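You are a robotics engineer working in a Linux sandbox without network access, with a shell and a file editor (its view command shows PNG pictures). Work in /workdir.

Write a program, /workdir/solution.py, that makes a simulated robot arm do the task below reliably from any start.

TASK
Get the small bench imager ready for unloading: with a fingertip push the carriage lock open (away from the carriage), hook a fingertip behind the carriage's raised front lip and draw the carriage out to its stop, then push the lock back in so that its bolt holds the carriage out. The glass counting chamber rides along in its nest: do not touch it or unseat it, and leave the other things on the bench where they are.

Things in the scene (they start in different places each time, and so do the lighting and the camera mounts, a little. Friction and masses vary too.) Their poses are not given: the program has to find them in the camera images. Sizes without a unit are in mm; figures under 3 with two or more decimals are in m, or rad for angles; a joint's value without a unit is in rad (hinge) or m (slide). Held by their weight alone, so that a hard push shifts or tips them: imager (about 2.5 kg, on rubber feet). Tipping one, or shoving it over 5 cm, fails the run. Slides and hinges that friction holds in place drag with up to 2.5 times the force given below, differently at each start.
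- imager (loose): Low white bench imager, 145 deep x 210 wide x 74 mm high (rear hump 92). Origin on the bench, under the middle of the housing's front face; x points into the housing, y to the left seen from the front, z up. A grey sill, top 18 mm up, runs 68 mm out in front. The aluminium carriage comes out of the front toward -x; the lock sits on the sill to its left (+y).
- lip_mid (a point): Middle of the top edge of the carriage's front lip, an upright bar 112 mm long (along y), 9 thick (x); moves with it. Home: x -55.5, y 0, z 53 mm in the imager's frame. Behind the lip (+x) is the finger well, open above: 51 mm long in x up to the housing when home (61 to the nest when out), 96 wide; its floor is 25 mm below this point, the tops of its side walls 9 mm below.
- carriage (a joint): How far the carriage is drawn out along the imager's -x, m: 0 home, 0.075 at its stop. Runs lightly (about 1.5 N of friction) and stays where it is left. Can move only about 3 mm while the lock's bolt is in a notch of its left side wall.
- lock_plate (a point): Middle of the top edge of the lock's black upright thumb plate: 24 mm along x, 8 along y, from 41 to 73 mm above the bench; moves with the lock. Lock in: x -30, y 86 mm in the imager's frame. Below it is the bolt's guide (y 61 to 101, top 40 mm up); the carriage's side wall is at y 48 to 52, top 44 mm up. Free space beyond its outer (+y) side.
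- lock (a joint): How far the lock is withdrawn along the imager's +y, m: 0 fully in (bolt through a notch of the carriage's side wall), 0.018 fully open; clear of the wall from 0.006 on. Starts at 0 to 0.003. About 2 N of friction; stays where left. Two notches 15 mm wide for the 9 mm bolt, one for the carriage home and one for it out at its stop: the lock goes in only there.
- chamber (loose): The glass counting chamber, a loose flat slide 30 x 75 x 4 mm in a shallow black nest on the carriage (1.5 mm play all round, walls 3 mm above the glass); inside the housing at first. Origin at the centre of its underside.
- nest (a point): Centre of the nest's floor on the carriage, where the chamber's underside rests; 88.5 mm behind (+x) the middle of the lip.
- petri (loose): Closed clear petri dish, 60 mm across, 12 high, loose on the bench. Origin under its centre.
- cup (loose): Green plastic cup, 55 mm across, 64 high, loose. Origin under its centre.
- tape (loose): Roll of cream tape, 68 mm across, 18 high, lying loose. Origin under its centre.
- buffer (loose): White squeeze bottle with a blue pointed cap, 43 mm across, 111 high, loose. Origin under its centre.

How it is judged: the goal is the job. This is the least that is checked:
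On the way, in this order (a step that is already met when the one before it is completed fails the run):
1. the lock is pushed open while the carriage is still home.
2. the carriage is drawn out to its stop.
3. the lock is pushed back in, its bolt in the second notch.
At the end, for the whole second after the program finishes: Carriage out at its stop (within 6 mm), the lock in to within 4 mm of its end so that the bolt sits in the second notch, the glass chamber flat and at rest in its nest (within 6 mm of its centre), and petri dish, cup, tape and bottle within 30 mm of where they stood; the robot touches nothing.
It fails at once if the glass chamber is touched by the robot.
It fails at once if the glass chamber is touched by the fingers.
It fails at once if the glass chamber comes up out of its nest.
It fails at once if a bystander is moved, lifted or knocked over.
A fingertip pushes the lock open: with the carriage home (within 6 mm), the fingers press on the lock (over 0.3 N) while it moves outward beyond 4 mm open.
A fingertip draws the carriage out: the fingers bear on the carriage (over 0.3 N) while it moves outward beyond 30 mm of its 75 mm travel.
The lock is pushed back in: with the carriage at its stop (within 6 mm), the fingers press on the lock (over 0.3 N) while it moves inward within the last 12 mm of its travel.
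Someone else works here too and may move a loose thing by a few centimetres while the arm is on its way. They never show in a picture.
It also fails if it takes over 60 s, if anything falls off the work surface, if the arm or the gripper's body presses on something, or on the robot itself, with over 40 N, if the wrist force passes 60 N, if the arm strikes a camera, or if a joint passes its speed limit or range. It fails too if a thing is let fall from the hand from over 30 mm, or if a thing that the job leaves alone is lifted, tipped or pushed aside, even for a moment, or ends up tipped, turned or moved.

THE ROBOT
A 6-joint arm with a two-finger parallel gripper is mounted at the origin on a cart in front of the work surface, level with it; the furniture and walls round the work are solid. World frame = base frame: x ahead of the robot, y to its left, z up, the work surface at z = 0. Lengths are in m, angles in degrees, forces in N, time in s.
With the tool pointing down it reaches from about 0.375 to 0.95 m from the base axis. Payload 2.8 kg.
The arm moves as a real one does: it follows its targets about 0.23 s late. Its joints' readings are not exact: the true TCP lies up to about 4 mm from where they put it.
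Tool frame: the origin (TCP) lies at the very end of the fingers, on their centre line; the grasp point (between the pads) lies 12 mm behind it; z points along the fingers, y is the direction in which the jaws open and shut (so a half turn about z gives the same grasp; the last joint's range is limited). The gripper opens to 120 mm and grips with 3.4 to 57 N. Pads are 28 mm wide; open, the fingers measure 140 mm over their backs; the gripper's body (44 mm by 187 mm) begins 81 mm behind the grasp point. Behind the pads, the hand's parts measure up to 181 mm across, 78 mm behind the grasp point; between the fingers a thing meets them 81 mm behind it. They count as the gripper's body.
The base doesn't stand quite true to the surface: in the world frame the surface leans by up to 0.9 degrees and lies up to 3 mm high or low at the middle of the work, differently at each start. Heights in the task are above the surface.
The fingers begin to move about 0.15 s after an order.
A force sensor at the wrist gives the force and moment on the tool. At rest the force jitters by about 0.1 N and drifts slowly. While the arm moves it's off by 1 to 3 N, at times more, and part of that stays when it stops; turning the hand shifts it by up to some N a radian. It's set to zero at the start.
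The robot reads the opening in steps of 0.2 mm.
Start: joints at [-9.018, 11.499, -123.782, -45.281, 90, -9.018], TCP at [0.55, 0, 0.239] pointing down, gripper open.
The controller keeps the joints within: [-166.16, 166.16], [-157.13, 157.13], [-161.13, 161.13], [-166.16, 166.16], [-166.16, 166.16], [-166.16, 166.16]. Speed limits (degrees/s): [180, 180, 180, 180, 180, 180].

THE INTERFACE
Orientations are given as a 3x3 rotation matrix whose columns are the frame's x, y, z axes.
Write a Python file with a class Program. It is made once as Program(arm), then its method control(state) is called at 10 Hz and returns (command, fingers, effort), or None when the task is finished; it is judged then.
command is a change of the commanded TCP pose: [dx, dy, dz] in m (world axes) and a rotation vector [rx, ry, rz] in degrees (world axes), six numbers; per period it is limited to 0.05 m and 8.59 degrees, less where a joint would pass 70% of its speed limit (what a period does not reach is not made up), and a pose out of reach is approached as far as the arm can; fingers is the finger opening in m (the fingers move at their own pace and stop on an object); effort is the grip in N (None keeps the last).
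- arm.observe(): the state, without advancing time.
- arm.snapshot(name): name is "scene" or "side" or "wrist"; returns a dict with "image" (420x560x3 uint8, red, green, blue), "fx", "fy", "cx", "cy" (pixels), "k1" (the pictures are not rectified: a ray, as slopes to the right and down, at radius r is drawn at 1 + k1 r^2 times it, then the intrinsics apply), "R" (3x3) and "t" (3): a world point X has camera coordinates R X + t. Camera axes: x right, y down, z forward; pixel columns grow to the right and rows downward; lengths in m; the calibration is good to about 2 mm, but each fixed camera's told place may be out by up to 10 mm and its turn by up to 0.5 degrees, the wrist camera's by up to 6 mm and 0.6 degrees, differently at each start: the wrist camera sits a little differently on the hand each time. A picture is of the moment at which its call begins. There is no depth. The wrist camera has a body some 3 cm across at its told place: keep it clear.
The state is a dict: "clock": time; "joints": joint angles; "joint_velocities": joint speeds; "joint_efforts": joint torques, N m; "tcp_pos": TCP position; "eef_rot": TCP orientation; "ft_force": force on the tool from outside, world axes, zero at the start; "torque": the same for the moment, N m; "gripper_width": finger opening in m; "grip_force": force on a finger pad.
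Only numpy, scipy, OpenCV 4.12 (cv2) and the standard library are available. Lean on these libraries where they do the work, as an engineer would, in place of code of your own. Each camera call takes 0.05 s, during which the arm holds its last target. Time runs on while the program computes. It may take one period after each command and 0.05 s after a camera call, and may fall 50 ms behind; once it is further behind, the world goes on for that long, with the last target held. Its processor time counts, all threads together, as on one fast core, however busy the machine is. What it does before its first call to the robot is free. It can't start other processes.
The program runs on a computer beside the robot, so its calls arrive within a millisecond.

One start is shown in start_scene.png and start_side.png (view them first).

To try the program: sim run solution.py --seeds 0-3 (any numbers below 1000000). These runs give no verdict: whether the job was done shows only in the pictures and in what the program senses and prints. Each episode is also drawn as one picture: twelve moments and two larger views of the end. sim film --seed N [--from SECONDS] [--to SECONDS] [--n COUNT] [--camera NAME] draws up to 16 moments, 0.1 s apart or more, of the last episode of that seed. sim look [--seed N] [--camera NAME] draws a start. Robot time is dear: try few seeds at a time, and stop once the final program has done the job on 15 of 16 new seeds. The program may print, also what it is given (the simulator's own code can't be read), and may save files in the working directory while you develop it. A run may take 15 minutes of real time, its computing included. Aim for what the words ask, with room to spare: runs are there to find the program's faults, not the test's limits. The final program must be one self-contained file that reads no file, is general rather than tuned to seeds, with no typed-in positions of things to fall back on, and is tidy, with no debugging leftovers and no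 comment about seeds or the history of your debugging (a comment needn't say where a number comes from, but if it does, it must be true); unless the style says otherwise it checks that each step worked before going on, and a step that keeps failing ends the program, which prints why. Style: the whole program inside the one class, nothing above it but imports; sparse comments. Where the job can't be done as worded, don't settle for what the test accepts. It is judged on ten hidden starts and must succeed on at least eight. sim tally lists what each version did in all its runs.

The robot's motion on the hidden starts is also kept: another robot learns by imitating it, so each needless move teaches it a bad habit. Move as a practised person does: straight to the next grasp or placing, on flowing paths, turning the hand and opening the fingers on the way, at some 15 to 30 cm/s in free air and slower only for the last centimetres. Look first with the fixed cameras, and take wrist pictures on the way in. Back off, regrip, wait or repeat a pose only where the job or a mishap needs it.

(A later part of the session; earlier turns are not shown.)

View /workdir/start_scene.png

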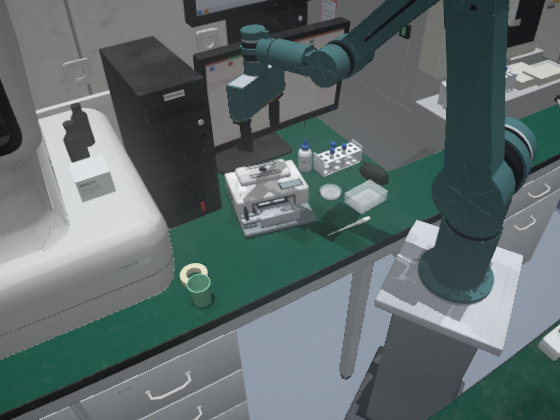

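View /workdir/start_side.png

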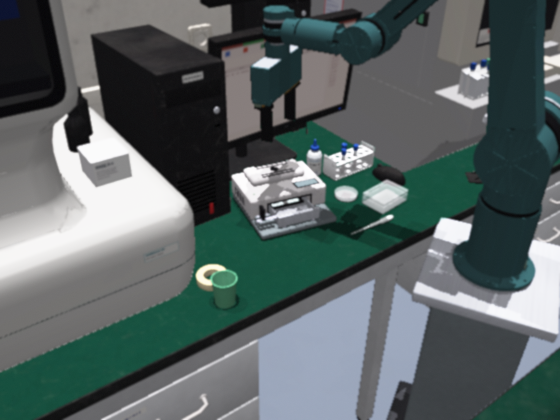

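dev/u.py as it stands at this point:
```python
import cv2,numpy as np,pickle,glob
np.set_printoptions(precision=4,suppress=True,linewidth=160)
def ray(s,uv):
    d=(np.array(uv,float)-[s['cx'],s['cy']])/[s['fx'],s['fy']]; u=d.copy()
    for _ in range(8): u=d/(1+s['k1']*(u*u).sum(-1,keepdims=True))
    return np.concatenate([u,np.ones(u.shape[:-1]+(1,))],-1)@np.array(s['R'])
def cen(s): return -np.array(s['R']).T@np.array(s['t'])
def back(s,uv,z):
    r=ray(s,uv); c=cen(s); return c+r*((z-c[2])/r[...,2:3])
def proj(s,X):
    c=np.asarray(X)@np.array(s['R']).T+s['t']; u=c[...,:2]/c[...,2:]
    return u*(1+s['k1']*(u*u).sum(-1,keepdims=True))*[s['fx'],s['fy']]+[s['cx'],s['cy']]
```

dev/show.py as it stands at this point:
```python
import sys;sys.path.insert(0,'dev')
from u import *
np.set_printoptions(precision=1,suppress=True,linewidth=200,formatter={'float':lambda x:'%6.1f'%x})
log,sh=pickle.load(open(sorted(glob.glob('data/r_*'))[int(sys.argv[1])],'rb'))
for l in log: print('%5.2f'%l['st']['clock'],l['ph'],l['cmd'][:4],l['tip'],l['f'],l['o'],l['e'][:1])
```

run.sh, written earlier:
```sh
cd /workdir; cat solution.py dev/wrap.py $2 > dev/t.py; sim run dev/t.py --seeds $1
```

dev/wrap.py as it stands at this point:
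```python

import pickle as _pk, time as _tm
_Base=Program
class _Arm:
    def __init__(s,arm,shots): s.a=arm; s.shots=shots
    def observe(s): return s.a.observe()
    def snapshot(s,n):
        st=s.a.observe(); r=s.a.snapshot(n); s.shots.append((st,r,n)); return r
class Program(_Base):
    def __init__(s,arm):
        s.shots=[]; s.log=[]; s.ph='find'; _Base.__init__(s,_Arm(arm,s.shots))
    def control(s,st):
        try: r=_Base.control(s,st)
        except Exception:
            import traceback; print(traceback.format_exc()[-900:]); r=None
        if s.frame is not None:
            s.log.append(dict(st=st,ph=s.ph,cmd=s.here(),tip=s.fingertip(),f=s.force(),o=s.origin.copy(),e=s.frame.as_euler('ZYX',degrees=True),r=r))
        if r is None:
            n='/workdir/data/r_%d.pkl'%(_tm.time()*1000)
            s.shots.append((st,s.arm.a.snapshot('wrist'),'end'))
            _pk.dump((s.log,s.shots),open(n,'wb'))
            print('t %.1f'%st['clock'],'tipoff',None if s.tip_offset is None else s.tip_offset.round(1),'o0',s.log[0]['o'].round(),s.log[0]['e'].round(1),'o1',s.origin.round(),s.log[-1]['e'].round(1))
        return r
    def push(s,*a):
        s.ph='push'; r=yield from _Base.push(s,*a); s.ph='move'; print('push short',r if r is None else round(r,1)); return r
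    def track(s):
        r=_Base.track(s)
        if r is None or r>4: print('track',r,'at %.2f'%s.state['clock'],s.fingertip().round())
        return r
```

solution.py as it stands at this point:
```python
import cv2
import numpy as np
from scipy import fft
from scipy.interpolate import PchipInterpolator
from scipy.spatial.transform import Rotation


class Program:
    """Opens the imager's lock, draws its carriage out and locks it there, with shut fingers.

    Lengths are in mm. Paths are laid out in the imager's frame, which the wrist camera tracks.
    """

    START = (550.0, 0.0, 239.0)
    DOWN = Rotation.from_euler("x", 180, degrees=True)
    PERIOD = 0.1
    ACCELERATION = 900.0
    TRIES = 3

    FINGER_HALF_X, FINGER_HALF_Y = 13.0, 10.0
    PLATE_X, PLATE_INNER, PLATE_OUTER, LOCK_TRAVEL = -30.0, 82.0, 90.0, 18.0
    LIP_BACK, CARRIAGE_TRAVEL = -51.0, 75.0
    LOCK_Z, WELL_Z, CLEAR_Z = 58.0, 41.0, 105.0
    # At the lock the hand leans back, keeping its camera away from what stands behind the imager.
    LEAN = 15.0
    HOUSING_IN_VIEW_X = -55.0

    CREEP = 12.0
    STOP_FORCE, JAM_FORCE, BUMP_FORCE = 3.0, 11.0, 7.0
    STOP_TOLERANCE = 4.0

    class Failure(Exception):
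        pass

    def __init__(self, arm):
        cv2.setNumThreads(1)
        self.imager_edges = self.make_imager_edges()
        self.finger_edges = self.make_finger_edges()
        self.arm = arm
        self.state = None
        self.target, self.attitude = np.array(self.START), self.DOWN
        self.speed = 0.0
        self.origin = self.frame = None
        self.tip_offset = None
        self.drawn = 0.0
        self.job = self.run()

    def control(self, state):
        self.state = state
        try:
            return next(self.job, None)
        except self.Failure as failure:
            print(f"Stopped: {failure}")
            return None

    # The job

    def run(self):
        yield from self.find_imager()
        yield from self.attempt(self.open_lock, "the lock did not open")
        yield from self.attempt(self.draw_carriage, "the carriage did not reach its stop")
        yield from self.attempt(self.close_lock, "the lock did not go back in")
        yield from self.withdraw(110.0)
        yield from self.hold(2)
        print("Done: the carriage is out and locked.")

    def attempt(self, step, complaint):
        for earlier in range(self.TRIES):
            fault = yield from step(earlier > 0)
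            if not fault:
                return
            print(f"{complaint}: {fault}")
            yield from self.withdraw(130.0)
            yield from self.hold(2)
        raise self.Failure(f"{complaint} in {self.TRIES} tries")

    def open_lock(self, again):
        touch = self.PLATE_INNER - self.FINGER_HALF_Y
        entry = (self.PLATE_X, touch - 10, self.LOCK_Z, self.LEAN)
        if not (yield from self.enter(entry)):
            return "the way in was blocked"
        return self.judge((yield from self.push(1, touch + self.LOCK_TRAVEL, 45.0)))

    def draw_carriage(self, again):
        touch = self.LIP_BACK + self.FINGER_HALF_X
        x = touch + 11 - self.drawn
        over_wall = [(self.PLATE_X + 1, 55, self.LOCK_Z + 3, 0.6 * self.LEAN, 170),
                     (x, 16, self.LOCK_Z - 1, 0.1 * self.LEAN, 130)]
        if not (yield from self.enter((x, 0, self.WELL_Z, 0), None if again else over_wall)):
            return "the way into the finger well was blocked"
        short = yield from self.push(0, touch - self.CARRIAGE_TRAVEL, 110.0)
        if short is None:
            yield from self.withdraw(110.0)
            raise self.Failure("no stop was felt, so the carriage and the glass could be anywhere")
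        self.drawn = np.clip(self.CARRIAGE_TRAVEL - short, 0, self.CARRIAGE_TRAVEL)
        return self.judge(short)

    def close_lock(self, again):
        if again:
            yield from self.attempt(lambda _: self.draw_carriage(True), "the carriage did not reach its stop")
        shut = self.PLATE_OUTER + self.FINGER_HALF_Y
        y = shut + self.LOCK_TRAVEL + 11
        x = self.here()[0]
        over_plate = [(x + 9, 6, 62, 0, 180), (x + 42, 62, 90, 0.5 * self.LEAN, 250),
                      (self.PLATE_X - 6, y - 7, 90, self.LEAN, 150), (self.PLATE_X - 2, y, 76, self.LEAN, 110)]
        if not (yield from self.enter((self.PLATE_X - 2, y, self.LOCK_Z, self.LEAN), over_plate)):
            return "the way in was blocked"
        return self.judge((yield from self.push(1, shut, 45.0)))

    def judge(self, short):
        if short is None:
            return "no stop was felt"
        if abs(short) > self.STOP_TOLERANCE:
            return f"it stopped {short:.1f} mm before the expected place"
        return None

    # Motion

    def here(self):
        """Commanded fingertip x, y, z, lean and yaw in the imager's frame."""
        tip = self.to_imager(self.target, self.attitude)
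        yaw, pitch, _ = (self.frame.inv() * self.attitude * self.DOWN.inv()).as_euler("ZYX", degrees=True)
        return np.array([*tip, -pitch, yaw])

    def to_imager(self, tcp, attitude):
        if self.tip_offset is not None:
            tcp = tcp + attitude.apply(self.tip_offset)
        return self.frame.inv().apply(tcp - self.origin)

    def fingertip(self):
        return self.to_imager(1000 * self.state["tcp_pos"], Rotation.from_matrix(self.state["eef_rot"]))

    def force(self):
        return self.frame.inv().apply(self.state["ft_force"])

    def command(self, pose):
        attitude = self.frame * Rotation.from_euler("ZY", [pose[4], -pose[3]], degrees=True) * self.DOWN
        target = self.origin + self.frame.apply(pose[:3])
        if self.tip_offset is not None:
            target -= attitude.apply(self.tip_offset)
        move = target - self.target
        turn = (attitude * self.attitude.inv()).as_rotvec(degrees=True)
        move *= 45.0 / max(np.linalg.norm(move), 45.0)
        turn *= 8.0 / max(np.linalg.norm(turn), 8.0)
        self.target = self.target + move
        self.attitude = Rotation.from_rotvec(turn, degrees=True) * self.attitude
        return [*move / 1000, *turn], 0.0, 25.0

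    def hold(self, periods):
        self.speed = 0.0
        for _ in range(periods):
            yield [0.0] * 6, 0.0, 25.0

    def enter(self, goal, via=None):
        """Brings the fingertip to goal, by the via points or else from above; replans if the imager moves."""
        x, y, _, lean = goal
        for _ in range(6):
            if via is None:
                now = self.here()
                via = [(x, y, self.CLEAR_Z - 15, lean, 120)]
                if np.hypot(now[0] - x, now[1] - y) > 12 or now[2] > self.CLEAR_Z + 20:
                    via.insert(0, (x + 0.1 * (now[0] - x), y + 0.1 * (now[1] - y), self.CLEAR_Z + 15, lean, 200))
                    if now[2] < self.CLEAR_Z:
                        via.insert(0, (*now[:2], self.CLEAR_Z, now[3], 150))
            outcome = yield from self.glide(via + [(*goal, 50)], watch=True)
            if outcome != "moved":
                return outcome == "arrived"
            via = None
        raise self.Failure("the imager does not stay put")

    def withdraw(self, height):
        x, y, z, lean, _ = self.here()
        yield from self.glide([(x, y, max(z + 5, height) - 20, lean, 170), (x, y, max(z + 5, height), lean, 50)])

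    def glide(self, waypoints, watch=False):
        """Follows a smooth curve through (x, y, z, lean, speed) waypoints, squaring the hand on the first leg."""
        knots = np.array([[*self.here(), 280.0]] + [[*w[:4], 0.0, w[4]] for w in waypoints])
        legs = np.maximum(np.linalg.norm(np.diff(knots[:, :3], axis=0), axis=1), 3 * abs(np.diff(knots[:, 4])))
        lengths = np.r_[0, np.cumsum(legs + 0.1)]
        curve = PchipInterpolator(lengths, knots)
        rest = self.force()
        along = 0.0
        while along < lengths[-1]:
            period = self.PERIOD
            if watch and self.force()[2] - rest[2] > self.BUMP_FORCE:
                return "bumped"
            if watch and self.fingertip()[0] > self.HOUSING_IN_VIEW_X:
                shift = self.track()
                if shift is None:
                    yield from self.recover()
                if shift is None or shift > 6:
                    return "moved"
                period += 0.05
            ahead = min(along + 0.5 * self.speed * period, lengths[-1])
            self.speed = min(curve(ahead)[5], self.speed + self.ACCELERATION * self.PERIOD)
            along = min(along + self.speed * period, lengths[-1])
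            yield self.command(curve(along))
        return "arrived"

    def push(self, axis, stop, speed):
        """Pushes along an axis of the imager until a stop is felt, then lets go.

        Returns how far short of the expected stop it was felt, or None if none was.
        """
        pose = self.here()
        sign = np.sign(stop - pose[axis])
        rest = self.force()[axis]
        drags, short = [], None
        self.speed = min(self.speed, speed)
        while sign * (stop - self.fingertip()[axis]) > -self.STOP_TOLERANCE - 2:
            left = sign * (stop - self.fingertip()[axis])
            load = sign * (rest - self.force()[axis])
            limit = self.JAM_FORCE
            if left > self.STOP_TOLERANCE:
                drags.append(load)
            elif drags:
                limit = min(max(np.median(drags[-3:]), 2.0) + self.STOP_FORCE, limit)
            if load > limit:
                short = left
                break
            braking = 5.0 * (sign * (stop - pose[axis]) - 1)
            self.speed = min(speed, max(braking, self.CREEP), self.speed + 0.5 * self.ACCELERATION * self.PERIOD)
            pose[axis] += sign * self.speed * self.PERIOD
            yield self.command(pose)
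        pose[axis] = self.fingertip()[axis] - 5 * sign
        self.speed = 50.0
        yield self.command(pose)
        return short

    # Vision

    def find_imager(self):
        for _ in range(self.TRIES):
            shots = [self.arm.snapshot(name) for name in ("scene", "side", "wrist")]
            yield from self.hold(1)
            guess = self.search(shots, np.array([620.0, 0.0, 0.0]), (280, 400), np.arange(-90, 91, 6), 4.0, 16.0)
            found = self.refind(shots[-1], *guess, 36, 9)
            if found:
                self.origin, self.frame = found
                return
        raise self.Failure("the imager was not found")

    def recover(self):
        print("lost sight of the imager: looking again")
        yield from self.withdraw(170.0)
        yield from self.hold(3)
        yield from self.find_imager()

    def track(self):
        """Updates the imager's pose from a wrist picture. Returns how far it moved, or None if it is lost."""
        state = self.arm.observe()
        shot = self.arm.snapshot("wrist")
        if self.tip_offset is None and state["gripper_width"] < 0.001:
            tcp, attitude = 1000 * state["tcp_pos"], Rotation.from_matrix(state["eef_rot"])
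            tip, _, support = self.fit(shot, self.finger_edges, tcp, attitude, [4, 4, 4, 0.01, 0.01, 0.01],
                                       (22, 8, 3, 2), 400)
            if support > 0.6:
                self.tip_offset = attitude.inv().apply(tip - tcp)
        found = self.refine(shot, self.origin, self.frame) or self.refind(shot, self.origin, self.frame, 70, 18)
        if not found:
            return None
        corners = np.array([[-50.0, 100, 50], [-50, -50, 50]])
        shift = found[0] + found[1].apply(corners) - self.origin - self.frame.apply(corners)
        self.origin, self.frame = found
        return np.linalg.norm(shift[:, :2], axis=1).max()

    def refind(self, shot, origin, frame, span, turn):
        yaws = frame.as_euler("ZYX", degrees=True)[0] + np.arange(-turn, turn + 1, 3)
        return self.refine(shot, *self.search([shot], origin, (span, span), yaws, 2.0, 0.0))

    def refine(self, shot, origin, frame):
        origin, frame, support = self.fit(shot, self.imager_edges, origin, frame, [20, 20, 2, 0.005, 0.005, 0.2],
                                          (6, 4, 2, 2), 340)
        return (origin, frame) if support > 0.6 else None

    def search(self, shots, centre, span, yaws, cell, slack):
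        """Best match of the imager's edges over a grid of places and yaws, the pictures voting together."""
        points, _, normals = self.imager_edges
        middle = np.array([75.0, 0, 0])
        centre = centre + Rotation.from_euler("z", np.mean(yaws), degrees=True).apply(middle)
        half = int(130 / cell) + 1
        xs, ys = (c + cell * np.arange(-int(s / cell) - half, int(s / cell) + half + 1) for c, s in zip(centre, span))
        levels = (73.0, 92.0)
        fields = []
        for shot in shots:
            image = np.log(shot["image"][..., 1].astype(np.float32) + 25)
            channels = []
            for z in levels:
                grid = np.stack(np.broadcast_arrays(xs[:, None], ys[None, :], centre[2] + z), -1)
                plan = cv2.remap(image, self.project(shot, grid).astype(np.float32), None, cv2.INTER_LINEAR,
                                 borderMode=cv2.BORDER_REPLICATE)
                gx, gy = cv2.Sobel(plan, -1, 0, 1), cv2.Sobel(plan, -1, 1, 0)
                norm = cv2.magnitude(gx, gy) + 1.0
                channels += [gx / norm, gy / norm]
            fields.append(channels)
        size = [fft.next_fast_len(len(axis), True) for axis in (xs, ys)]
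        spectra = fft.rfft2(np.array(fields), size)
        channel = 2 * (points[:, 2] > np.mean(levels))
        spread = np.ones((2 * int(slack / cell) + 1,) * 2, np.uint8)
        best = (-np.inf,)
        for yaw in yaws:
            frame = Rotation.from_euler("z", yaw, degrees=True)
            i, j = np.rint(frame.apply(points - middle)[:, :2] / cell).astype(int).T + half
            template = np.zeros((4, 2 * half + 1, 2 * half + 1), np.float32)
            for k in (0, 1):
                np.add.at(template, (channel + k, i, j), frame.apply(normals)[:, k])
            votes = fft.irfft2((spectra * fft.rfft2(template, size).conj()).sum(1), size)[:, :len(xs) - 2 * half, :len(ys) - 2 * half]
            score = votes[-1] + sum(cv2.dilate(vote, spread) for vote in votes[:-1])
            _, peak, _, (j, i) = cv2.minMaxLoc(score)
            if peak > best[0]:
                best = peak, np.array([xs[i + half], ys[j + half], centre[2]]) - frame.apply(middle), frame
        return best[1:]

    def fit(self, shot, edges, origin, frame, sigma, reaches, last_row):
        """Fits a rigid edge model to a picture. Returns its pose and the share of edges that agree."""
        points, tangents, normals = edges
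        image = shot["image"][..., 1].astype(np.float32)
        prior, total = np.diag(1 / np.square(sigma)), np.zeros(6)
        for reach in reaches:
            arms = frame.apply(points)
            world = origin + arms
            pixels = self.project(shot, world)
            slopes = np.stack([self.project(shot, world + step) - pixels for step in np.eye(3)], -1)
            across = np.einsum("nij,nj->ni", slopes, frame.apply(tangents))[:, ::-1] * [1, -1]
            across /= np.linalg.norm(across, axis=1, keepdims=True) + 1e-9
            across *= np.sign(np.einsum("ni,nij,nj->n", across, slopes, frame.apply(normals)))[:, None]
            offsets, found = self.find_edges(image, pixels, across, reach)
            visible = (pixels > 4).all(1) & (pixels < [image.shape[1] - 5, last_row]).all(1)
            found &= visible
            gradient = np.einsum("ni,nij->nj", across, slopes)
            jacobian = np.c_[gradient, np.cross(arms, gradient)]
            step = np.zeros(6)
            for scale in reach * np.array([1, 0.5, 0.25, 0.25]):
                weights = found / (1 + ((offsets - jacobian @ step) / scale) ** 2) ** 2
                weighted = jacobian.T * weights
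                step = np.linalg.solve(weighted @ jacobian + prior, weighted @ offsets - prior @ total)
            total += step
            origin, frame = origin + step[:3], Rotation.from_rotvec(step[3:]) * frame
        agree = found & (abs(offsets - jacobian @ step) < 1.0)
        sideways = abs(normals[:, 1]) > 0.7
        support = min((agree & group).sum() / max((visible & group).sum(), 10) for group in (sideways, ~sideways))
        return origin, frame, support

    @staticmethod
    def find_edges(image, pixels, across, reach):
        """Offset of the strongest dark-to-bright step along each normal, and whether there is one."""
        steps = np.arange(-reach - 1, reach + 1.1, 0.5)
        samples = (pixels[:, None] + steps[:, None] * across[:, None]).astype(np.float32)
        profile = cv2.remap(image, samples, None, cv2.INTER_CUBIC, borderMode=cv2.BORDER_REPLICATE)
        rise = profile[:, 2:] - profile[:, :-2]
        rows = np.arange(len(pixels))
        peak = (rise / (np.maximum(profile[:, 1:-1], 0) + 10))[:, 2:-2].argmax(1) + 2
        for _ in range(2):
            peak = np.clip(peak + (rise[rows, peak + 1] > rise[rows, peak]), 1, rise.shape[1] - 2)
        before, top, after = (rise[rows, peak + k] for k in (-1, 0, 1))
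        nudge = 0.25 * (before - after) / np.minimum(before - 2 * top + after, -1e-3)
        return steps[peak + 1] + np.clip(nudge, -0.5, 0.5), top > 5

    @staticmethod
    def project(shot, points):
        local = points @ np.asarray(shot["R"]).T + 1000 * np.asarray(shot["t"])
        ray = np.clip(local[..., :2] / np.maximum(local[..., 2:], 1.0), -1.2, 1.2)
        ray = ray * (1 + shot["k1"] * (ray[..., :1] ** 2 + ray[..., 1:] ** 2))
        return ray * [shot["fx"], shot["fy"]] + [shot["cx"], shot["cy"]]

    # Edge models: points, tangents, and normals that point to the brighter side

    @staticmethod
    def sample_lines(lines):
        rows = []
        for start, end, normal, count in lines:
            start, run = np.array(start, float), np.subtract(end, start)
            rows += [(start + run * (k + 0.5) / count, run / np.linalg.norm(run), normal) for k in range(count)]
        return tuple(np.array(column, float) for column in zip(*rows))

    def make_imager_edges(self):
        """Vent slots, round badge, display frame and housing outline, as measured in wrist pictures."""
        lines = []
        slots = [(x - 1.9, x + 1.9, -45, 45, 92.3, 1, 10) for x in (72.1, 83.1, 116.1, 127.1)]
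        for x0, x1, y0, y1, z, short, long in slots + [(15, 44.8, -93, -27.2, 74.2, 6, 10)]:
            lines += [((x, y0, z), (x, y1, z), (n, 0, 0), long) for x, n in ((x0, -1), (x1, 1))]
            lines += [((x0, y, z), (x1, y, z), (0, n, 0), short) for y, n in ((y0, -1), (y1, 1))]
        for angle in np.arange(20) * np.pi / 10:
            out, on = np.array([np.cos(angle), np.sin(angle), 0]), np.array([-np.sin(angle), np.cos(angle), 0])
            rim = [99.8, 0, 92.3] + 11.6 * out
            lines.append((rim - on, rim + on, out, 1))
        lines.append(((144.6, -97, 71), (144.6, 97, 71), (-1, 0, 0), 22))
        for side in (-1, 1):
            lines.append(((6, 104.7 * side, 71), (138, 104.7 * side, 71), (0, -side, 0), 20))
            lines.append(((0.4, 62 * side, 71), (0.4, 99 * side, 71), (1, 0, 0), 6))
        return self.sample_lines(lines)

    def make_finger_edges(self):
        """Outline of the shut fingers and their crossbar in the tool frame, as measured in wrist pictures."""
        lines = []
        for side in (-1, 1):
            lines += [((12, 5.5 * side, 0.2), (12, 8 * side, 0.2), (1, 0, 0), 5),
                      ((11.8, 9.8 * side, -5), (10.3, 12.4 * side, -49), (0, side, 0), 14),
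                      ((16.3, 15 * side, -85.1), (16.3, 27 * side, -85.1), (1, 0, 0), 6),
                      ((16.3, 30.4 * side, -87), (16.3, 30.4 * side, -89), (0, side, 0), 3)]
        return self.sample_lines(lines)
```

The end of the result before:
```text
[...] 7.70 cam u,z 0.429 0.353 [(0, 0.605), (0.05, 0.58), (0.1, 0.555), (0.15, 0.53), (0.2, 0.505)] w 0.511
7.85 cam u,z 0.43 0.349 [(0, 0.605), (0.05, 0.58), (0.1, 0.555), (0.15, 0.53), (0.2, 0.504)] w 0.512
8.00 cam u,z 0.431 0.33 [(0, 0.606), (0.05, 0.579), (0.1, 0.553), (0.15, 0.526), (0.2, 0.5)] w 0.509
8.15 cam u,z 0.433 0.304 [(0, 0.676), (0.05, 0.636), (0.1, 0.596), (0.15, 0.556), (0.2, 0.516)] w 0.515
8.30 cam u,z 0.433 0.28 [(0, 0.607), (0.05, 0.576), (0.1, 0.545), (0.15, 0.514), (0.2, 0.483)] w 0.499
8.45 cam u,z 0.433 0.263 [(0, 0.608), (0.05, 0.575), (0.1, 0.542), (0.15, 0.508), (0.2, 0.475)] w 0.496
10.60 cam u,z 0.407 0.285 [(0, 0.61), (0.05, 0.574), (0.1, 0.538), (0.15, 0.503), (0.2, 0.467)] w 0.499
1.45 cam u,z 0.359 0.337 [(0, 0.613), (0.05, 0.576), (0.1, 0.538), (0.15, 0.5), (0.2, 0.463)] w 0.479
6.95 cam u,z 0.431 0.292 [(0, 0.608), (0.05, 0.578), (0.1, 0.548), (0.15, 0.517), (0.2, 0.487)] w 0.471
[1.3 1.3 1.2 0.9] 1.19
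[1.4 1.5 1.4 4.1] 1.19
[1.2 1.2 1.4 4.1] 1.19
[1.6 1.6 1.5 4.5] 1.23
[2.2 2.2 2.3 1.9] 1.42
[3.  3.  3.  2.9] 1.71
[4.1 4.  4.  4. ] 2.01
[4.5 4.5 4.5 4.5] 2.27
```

```bash
cd /workdir; python3 -c "
import sys;sys.path.insert(0,'dev')
from u import *
d=pickle.load(open(glob.glob('data/p0*')[0],'rb'))
U=np.array([.475,.88,0]);Wd=np.array([.88,-.475,0]);Z=np.array([0,0,1.])
out=[]
for c in ('scene','side'):
    s=d[c];im=cv2.resize(s['image'][100:380,:240,::-1],None,fx=4,fy=4,interpolation=cv2.INTER_CUBIC)
    for z,col in ((0,(0,0,255)),(.1,(255,0,0)),(.15,(0,200,0)),(.2,(255,0,255))):
        P=np.array([.58*U+.7*Wd,.58*U+.33*Wd,.9*U+.33*Wd])+z*Z
        P=np.concatenate([np.linspace(P[0],P[1],9),np.linspace(P[1],P[2],9)])
        cv2.polylines(im,[((proj(s,P)-[0,100]+.5)*4).astype('i4')],False,col,1)
    out.append(im)
cv2.imwrite('m.png',np.hstack(out))"
```

View /workdir/m.png

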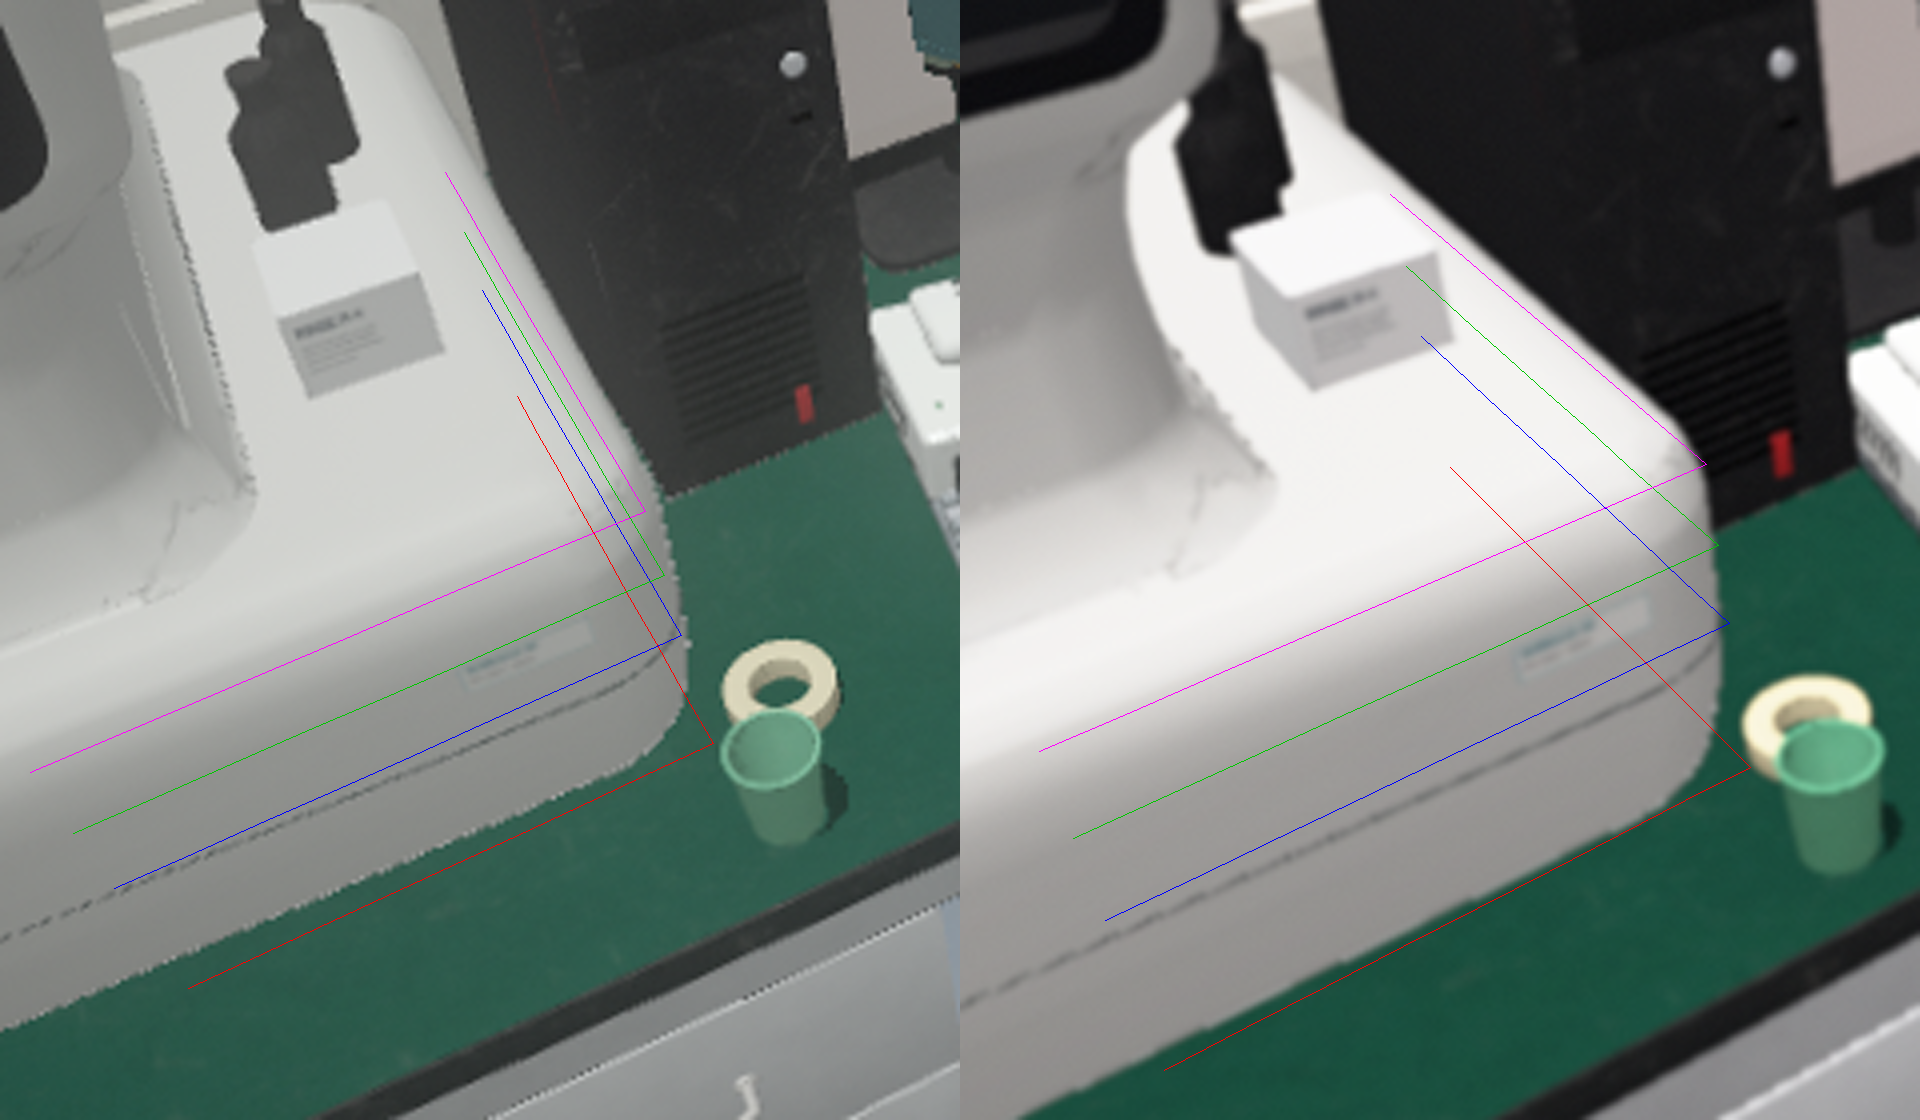

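```bash
cd /workdir; python3 - <<'E'
s=open('solution.py').read()
def rep(a,b):
    global s
    assert s.count(a)==1,a
    s=s.replace(a,b)
rep("FINGER_HALF_X, FINGER_HALF_Y = 13.0, 10.0","FINGER_HALF_X, FINGER_HALF_Y = 14.0, 10.5")
rep("LOCK_Z, WELL_Z, CLEAR_Z = 58.0, 41.0, 105.0","LOCK_Z, WELL_Z, CLEAR_Z = 59.0, 41.0, 108.0")
rep("3.0, 11.0, 7.0","2.0, 11.0, 8.0")
rep("CREEP = 12.0","CREEP = 10.0")
rep("""[(self.PLATE_X + 1, 55, self.LOCK_Z + 3, 0.6 * self.LEAN, 170),
                     (x, 16, self.LOCK_Z - 1, 0.1 * self.LEAN, 130)]""","""[(self.PLATE_X + 3, 55, self.LOCK_Z + 4, 0.6 * self.LEAN, 160),
                     (x, 16, self.LOCK_Z - 2, 0.1 * self.LEAN, 130)]""")
rep("self.drawn = np.clip(self.CARRIAGE_TRAVEL - short, 0, self.CARRIAGE_TRAVEL)","self.drawn = np.clip(touch - self.furthest, self.drawn, self.CARRIAGE_TRAVEL)")
rep("        self.drawn = 0.0\n","        self.drawn = 0.0\n        self.furthest = None\n")
rep("y = shut + self.LOCK_TRAVEL + 11","y = shut + self.LOCK_TRAVEL + 10")
rep("""[(x + 9, 6, 62, 0, 180), (x + 42, 62, 90, 0.5 * self.LEAN, 250),
                      (self.PLATE_X - 6, y - 7, 90, self.LEAN, 150), (self.PLATE_X - 2, y, 76, self.LEAN, 110)]""",
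"""[(x + 9, 8, 64, 0.1 * self.LEAN, 180), (x + 36, 62, 95, 0.7 * self.LEAN, 250),
                      (self.PLATE_X - 7, y - 7, 96, self.LEAN, 150), (self.PLATE_X - 2, y, 80, self.LEAN, 110)]""")
rep("max(np.median(drags[-3:]), 2.0)","max(np.median(drags[-3:]), 3.5)")
rep("self.speed + 0.5 * self.ACCELERATION * self.PERIOD)","self.speed + 0.15 * self.ACCELERATION * self.PERIOD)")
rep("""        pose[axis] = self.fingertip()[axis] - 5 * sign
        self.speed = 50.0
        yield self.command(pose)
""","""        self.furthest = self.fingertip()[axis]
        for clearance in (6, 9, 12):
            pose[axis] = self.furthest - sign * clearance
            yield self.command(pose)
            self.furthest = sign * max(sign * self.furthest, sign * self.fingertip()[axis])
        self.speed = 30.0
""")
rep("""        origin, frame, support = self.fit(shot, self.imager_edges, origin, frame, [20, 20, 2, 0.005, 0.005, 0.2],
                                          (6, 4, 2, 2), 340)
""","""        # Where the camera sees a side of the housing, the outline is that side's foot, not its top.
        points, tangents, normals = self.imager_edges
        camera = frame.inv().apply(-1000 * np.asarray(shot["t"]) @ shot["R"] - origin)
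        foot = (points[:, 2] == self.OUTLINE_TOP) & (((camera - points) * normals).sum(1) < 0)
        points = np.c_[points[:, :2], np.where(foot, self.OUTLINE_FOOT, points[:, 2])]
        origin, frame, support = self.fit(shot, (points, tangents, normals), origin, frame,
                                          [20, 20, 2, 0.005, 0.005, 0.2], (6, 4, 2, 2), 340)
""")
rep("    HOUSING_IN_VIEW_X = -55.0\n","    HOUSING_IN_VIEW_X = -55.0\n    OUTLINE_TOP, OUTLINE_FOOT = 71.0, 15.0\n")
rep("""        lines.append(((144.6, -97, 71), (144.6, 97, 71), (-1, 0, 0), 22))""","""        z = self.OUTLINE_TOP
        lines.append(((144.6, -97, z), (144.6, 97, z), (-1, 0, 0), 22))""")
s=s.replace("side, 71)","side, z)")
rep("""                if np.hypot(now[0] - x, now[1] - y) > 12 or now[2] > self.CLEAR_Z + 20:
                    via.insert(0, (x + 0.1 * (now[0] - x), y + 0.1 * (now[1] - y), self.CLEAR_Z + 15, lean, 200))
""","""                if np.hypot(now[0] - x, now[1] - y) > 6:
                    height = np.clip(now[2] - 20, self.CLEAR_Z, self.CLEAR_Z + 15)
                    via.insert(0, (x + 0.1 * (now[0] - x), y + 0.1 * (now[1] - y), height, lean, 180))
""")
rep("for _ in range(6):","for _ in range(12):")
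open('solution.py','w').write(s)
s=open('dev/wrap.py').read()
s+='''    def fit(s,shot,edges,*a):
        r=_Base.fit(s,shot,edges,*a)
        s.sup=getattr(s,'sup',[])+[('F' if edges is s.finger_edges else '')+'%d'%(r[2]*100)]
        return r
'''
s=s.replace("            print('t %.1f'","            print('sup',' '.join(s.sup))\n            print('t %.1f'")
open('dev/wrap.py','w').write(s)
E
bash dev/run.sh 9; python3 dev/show.py -1; bash dev/run.sh 12-14
```

```text
seed 9: ran (11.3 s)
  peaks (forces smoothed over 0.04 s; joint_speed as a share of its limit): {'wrist_N': 10.48, 'joint_speed': 0.43}
  printed:
    push short -1.0
    push short 1.9
    push short 1.5
    Done: the carriage is out and locked.
    sup 97 97 97 97 95 F82 90 97 100 100 99 100 98 97 65 90 100 96 97 98 81 76 90 100
    t 9.9 tipoff [ 3.3  1.2 -1.1] o0 [502. 106.  -0.] [-23.8   0.4  -0.1] o1 [499. 103.  -2.] [-23.7  -0.1  -0.5]
seed 9 drawn, picture: /workdir/pics/film_5_9.png
1 run
 0.25 find [  76.1  -67.2  234.7    2.0] [  83.0  -78.6  235.7] [   0.1   -0.1    0.1] [ 502.3  105.9   -0.3] [ -23.8]
 0.40 find [  59.1  -46.6  223.0    5.3] [  82.7  -78.7  235.7] [  -0.1   -0.2    0.1] [ 502.1  106.0   -0.2] [ -23.7]
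 0.55 find [  35.9  -18.5  202.0    9.4] [  84.2  -73.4  238.5] [   0.8    0.1    1.3] [ 502.3  106.2   -0.3] [ -23.8]
 0.70 find [  16.7    4.9  179.2   12.3] [  73.4  -58.1  231.8] [  -0.4   -0.4    0.8] [ 502.3  106.1   -0.2] [ -23.9]
 0.85 find [   0.8   24.1  156.4   14.1] [  60.1  -34.5  217.2] [  -0.5    0.7   -0.6] [ 501.7  106.1   -0.6] [ -23.9]
 1.00 find [ -12.1   39.8  134.8   14.9] [  40.5   -9.3  196.5] [  -0.3   -0.1   -1.9] [ 501.2  105.8   -0.8] [ -23.9]
 1.15 find [ -23.0   53.0  114.7   15.0] [  20.9   13.5  173.4] [  -0.1   -0.2   -1.4] [ 500.5  105.4   -0.8] [ -23.9]
 1.30 find [ -29.8   61.3   96.0   15.0] [   4.0   32.1  150.7] [  -0.5    0.7   -1.4] [ 500.1  104.9   -0.7] [ -23.8]
 1.45 find [ -30.0   61.5   81.0   15.0] [  -9.5   47.2  129.6] [  -0.8    0.0   -0.6] [ 499.9  104.7   -0.5] [ -23.8]
 1.60 find [ -30.0   61.5   69.0   15.0] [ -21.6   56.7  108.6] [  -0.3   -0.7   -1.2] [ 499.6  104.3   -0.5] [ -23.8]
 1.75 find [ -30.0   61.5   59.9   15.0] [ -27.7   60.4   90.7] [   0.3   -0.6   -0.9] [ 499.8  104.0   -0.4] [ -23.8]
 1.90 find [ -30.0   61.5   59.0   15.0] [ -28.8   61.7   76.8] [   0.1   -0.1   -0.4] [ 499.8  103.9   -0.4] [ -23.8]
 2.05 push [ -30.0   66.0   59.0   15.0] [ -29.3   61.7   66.0] [   0.1   -0.2   -0.4] [ 499.8  103.9   -0.4] [ -23.8]
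 2.15 push [ -30.0   70.5   59.0   15.0] [ -29.7   61.6   61.7] [   0.1   -0.2    0.2] [ 499.8  103.9   -0.4] [ -23.8]
 2.25 push [ -30.0   75.0   59.0   15.0] [ -29.8   62.8   59.7] [  -0.0   -0.1    0.3] [ 499.8  103.9   -0.4] [ -23.8]
 2.35 push [ -30.0   79.5   59.0   15.0] [ -29.2   66.5   60.2] [   0.2   -0.5   -0.0] [ 499.8  103.9   -0.4] [ -23.8]
 2.45 push [ -30.0   84.0   59.0   15.0] [ -28.6   71.0   60.9] [   0.1    0.1    0.7] [ 499.8  103.9   -0.4] [ -23.8]
 2.55 push [ -30.0   86.2   59.0   15.0] [ -29.1   73.7   59.7] [  -1.3   -3.8    3.3] [ 499.8  103.9   -0.4] [ -23.8]
 2.65 push [ -30.0   87.4   59.0   15.0] [ -29.2   78.0   58.9] [   0.2   -3.1    3.3] [ 499.8  103.9   -0.4] [ -23.8]
 2.75 push [ -30.0   88.4   59.0   15.0] [ -29.5   81.8   58.3] [   0.7   -3.2    3.4] [ 499.8  103.9   -0.4] [ -23.8]
 2.85 push [ -30.0   89.4   59.0   15.0] [ -29.8   84.3   57.7] [   0.6   -3.2    3.2] [ 499.8  103.9   -0.4] [ -23.8]
 2.95 push [ -30.0   90.4   59.0   15.0] [ -30.1   86.0   57.3] [   1.2   -3.0    2.8] [ 499.8  103.9   -0.4] [ -23.8]
 3.05 push [ -30.0   91.4   59.0   15.0] [ -30.4   87.2   57.0] [   1.3   -3.5    3.0] [ 499.8  103.9   -0.4] [ -23.8]
 3.15 push [ -30.0   92.4   59.0   15.0] [ -30.5   88.4   56.8] [   1.0   -3.1    2.9] [ 499.8  103.9   -0.4] [ -23.8]
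 3.25 push [ -30.0   93.4   59.0   15.0] [ -30.5   89.4   57.0] [   1.9   -3.1    0.9] [ 499.8  103.9   -0.4] [ -23.8]
 3.35 push [ -30.0   94.4   59.0   15.0] [ -30.6   90.3   57.1] [   2.3   -3.5   -0.9] [ 499.8  103.9   -0.4] [ -23.8]
 3.45 push [ -30.0   84.5   59.0   15.0] [ -30.5   90.5   57.0] [   1.7   -6.1   -1.3] [ 499.8  103.9   -0.4] [ -23.8]
 3.55 push [ -30.0   81.6   59.0   15.0] [ -30.4   90.6   57.0] [   1.2   -8.4   -0.7] [ 499.8  103.9   -0.4] [ -23.8]
 3.65 push [ -30.0   78.6   59.0   15.0] [ -30.4   90.6   57.0] [   1.1   -7.8   -0.4] [ 499.8  103.9   -0.4] [ -23.8]
 3.75 move [ -27.5   61.1   62.7   10.4] [ -32.3   93.8   60.8] [   0.2   -1.4   -1.3] [ 499.9  100.1   -3.4] [ -23.7]
 3.90 move [ -26.4   37.3   61.7    5.2] [ -30.9   86.6   59.7] [  -0.3   -0.1    0.5] [ 499.6  102.4   -1.2] [ -23.6]
 4.05 move [ -26.0   17.1   57.4    1.6] [ -27.1   71.7   59.5] [   0.5   -0.2    0.3] [ 499.6  103.3   -0.0] [ -23.9]
 4.20 move [ -26.0    5.1   48.1    0.3] [ -24.6   52.2   60.3] [   0.3   -0.1    0.7] [ 499.8  103.4    0.1] [ -23.9]
 4.35 move [ -26.0    0.3   41.4    0.0] [ -23.6   32.3   59.8] [   0.4   -0.3    0.3] [ 500.0  103.5    0.1] [ -23.8]
 4.50 move [ -26.0   -0.0   41.0   -0.0] [ -23.9   16.0   54.1] [  -0.2   -0.4   -0.4] [ 500.0  103.6    0.0] [ -23.8]
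 4.65 push [ -32.3    0.0   41.0   -0.0] [ -23.6    6.6   49.2] [   0.6   -0.1    0.1] [ 500.0  103.6    0.0] [ -23.8]
 4.75 push [ -40.0   -0.0   41.0   -0.0] [ -25.4    2.8   44.4] [   0.5   -0.2   -0.1] [ 500.0  103.6    0.0] [ -23.8]
 4.85 push [ -49.1   -0.0   41.0   -0.0] [ -28.4    0.9   41.5] [   0.1   -0.1   -0.5] [ 500.0  103.6    0.0] [ -23.8]
 4.95 push [ -59.5    0.0   41.0   -0.0] [ -31.8   -0.8   41.0] [   0.2   -0.2    0.2] [ 500.0  103.6    0.0] [ -23.8]
 5.05 push [ -70.5   -0.0   41.0   -0.0] [ -37.2   -1.8   40.9] [   3.6    0.1   -3.1] [ 500.0  103.6    0.0] [ -23.8]
 5.15 push [ -81.5   -0.0   41.0   -0.0] [ -45.8   -1.8   41.0] [   2.9   -1.9    0.6] [ 500.0  103.6    0.0] [ -23.8]
 5.25 push [ -92.5   -0.0   41.0   -0.0] [ -56.0   -1.4   40.9] [   3.4   -2.9    1.2] [ 500.0  103.6    0.0] [ -23.8]
 5.35 push [-101.7   -0.0   41.0   -0.0] [ -67.3   -0.6   40.7] [   3.0   -2.1    0.8] [ 500.0  103.6    0.0] [ -23.8]
 5.45 push [-106.4    0.0   41.0   -0.0] [ -78.5   -0.2   40.5] [   3.0   -1.9    1.0] [ 500.0  103.6    0.0] [ -23.8]
 5.55 push [-108.7    0.0   41.0   -0.0] [ -89.2    0.1   40.5] [   3.0   -1.8    1.8] [ 500.0  103.6    0.0] [ -23.8]
 5.65 push [-109.8   -0.0   41.0   -0.0] [ -97.8    0.3   40.4] [   2.0   -2.3    1.6] [ 500.0  103.6    0.0] [ -23.8]
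 5.75 push [-110.8   -0.0   41.0   -0.0] [-103.4    0.3   40.4] [   2.3   -2.2    1.8] [ 500.0  103.6    0.0] [ -23.8]
 5.85 push [-111.8   -0.0   41.0   -0.0] [-106.8    0.3   40.5] [   1.9   -1.6    1.0] [ 500.0  103.6    0.0] [ -23.8]
 5.95 push [-112.8    0.0   41.0   -0.0] [-108.8    0.3   40.5] [   2.2   -1.6    1.3] [ 500.0  103.6    0.0] [ -23.8]
 6.05 push [-113.8   -0.0   41.0   -0.0] [-110.1    0.2   40.6] [   3.9   -0.6   -0.9] [ 500.0  103.6    0.0] [ -23.8]
 6.15 push [-104.1   -0.0   41.0   -0.0] [-110.1    0.2   40.7] [   7.9   -0.0   -5.2] [ 500.0  103.6    0.0] [ -23.8]
 6.25 push [-101.6   -0.0   41.0   -0.0] [-110.6    0.2   40.7] [   8.2   -0.2   -5.5] [ 500.0  103.6    0.0] [ -23.8]
 6.35 push [ -98.8    0.0   41.0   -0.0] [-110.8    0.2   40.7] [   7.2   -0.9   -4.2] [ 500.0  103.6    0.0] [ -23.8]
 6.45 move [ -94.7    2.9   52.8    0.6] [-110.7    0.5   40.2] [   1.9   -1.4    2.0] [ 500.0  103.6    0.0] [ -23.8]
 6.55 move [ -87.8   10.5   67.4    2.0] [-109.3    0.1   38.1] [  -0.2    0.1   -0.1] [ 500.0  103.6    0.0] [ -23.8]
 6.65 move [ -80.5   23.1   79.2    4.4] [-104.9    1.0   40.7] [  -0.8   -0.0   -1.0] [ 500.0  103.6    0.0] [ -23.8]
 6.75 move [ -71.8   41.8   90.0    7.7] [ -97.3    3.9   50.6] [  -0.0   -0.3   -1.1] [ 500.0  103.6    0.0] [ -23.8]
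 6.85 move [ -61.9   63.9   95.1   10.7] [ -89.0    9.8   62.6] [   0.1   -0.8   -0.2] [ 500.0  103.6    0.0] [ -23.8]
 6.95 move [ -51.8   88.2   95.6   13.0] [ -80.8   21.8   74.4] [   0.2   -0.9    0.4] [ 500.0  103.6    0.0] [ -23.8]
 7.05 move [ -43.4  108.5   95.9   14.5] [ -72.7   38.5   83.5] [  -0.1   -0.3   -0.4] [ 500.0  103.6    0.0] [ -23.8]
 7.15 move [ -37.5  120.6   96.0   15.0] [ -62.6   59.6   92.1] [   1.0   -0.5    0.7] [ 500.0  103.6    0.0] [ -23.8]
 7.25 move [ -32.0  128.5   80.7   15.0] [ -52.4   80.4   95.4] [  -0.1   -0.5   -0.8] [ 499.8  104.9    0.4] [ -23.7]
 7.40 move [ -32.0  128.5   68.1   15.0] [ -41.4  107.2   98.5] [   0.1   -0.1    0.4] [ 499.5  104.2   -0.3] [ -23.7]
 7.55 move [ -32.0  128.5   59.3   15.0] [ -35.0  122.4   92.8] [  -0.2    0.1    0.2] [ 499.0  103.3   -1.4] [ -23.7]
 7.70 move [ -32.0  128.5   59.0   15.0] [ -33.7  126.9   77.1] [  -0.2   -0.4   -0.5] [ 498.7  102.7   -1.5] [ -23.7]
 7.85 push [ -32.0  124.0   59.0   15.0] [ -32.7  128.2   65.4] [   0.2    0.2   -0.9] [ 498.7  102.7   -1.5] [ -23.7]
 7.95 push [ -32.0  119.5   59.0   15.0] [ -32.6  128.2   61.0] [   0.3   -0.2   -0.2] [ 498.7  102.7   -1.5] [ -23.7]
 8.05 push [ -32.0  115.0   59.0   15.0] [ -32.4  128.4   60.0] [   0.2   -0.2   -0.4] [ 498.7  102.7   -1.5] [ -23.7]
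 8.15 push [ -32.0  110.5   59.0   15.0] [ -31.4  128.9   61.2] [  -0.0    0.9    0.4] [ 498.7  102.7   -1.5] [ -23.7]
 8.25 push [ -32.0  106.0   59.0   15.0] [ -31.7  123.7   60.3] [   0.5   -0.2    0.3] [ 498.7  102.7   -1.5] [ -23.7]
 8.35 push [ -32.0  103.7   59.0   15.0] [ -31.8  118.9   59.9] [  -0.2    3.4   -1.0] [ 498.7  102.7   -1.5] [ -23.7]
 8.45 push [ -32.0  102.6   59.0   15.0] [ -31.7  113.8   59.8] [  -1.1    3.0    1.0] [ 498.7  102.7   -1.5] [ -23.7]
 8.55 push [ -32.0  101.6   59.0   15.0] [ -31.7  109.3   59.6] [  -1.6    2.4    3.2] [ 498.7  102.7   -1.5] [ -23.7]
 8.65 push [ -32.0  100.6   59.0   15.0] [ -31.5  106.0   59.3] [  -1.6    2.9    2.9] [ 498.7  102.7   -1.5] [ -23.7]
 8.75 push [ -32.0   99.6   59.0   15.0] [ -31.5  103.9   59.1] [  -1.1    2.7    3.3] [ 498.7  102.7   -1.5] [ -23.7]
 8.85 push [ -32.0   98.6   59.0   15.0] [ -31.5  102.4   59.1] [  -0.6    3.0    3.3] [ 498.7  102.7   -1.5] [ -23.7]
 8.95 push [ -32.0  108.0   59.0   15.0] [ -31.6  102.0   59.1] [   0.5    5.9    1.9] [ 498.7  102.7   -1.5] [ -23.7]
 9.05 push [ -32.0  110.9   59.0   15.0] [ -31.7  101.9   59.3] [   2.0    8.1    0.6] [ 498.7  102.7   -1.5] [ -23.7]
 9.15 push [ -32.0  113.9   59.0   15.0] [ -31.6  101.9   59.2] [   1.8    8.0    0.6] [ 498.7  102.7   -1.5] [ -23.7]
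 9.25 move [ -32.0  113.9   71.0   15.0] [ -31.5  102.1   58.6] [  -0.1    1.0    2.1] [ 498.7  102.7   -1.5] [ -23.7]
 9.35 move [ -32.0  113.9   91.9   15.0] [ -32.4  104.3   56.5] [  -0.3   -0.2   -0.4] [ 498.7  102.7   -1.5] [ -23.7]
 9.45 move [ -32.0  113.9  102.0   15.0] [ -33.8  106.9   56.3] [  -0.5   -0.9   -2.2] [ 498.7  102.7   -1.5] [ -23.7]
 9.55 move [ -32.0  113.9  109.0   15.0] [ -32.6  110.5   68.2] [   0.3    0.0   -0.6] [ 498.7  102.7   -1.5] [ -23.7]
 9.65 move [ -32.0  113.9  110.0   15.0] [ -29.9  113.8   84.2] [  -0.2   -0.0    0.0] [ 498.7  102.7   -1.5] [ -23.7]
 9.75 move [ -32.0  113.9  110.0   15.0] [ -29.4  114.6   95.9] [  -0.1   -0.3    0.5] [ 498.7  102.7   -1.5] [ -23.7]
 9.85 move [ -32.0  113.9  110.0   15.0] [ -30.0  114.4  103.2] [   0.5   -0.5    0.7] [ 498.7  102.7   -1.5] [ -23.7]
 9.95 move [ -32.0  113.9  110.0   15.0] [ -30.9  114.1  106.5] [   0.2   -0.2   -0.1] [ 498.7  102.7   -1.5] [ -23.7]
seed 12: ran (11.1 s)
  peaks (forces smoothed over 0.04 s; joint_speed as a share of its limit): {'wrist_N': 12.57, 'joint_speed': 0.46}
  printed:
    push short -1.0
    push short 1.5
    push short 1.0
    Done: the carriage is out and locked.
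    sup 99 99 99 100 98 F100 98 100 99 85 96 92 78 91 91 95 100 98 81 69 73 62
    t 9.8 tipoff [ 4.5 -1.5 -2.7] o0 [533.  27.   5.] [-31.9  -0.4   0.2] o1 [531.  23.   3.] [-31.7  -0.9   0.5]
seed 13: ran (11.2 s)
  peaks (forces smoothed over 0.04 s; joint_speed as a share of its limit): {'wrist_N': 10.93, 'joint_speed': 0.49}
  printed:
    push short -0.7
    push short 1.8
    push short 1.2
    Done: the carriage is out and locked.
    sup 100 100 100 88 93 F85 100 99 100 99 97 97 73 90 93 96 95 98 88 97 85 81
    t 9.8 tipoff [ 3.   2.1 -2.1] o0 [498.  15.   2.] [-32.   -0.    0.1] o1 [493.  13.   1.] [-31.9  -0.   -0.3]
seed 14: ran (12.0 s)
  peaks (forces smoothed over 0.04 s; joint_speed as a share of its limit): {'wrist_N': 11.21, 'joint_speed': 0.51}
  printed:
    push short -1.1
    push short 1.9
    push short 1.4
    Done: the carriage is out and locked.
    sup 100 100 100 87 95 F91 99 100 96 100 97 92 73 94 91 94 96 97 95 87 95 94
    t 10.7 tipoff [ 0.5  0.1 -0.6] o0 [495.  16.   1.] [-24.4  -0.5   0.3] o1 [493.  13.  -1.] [-24.   -0.8  -0. ]
seed 12 drawn, picture: /workdir/pics/film_8_12.png
seed 13 drawn, picture: /workdir/pics/film_8_13.png
seed 14 drawn, picture: /workdir/pics/film_8_14.png
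3 run
```

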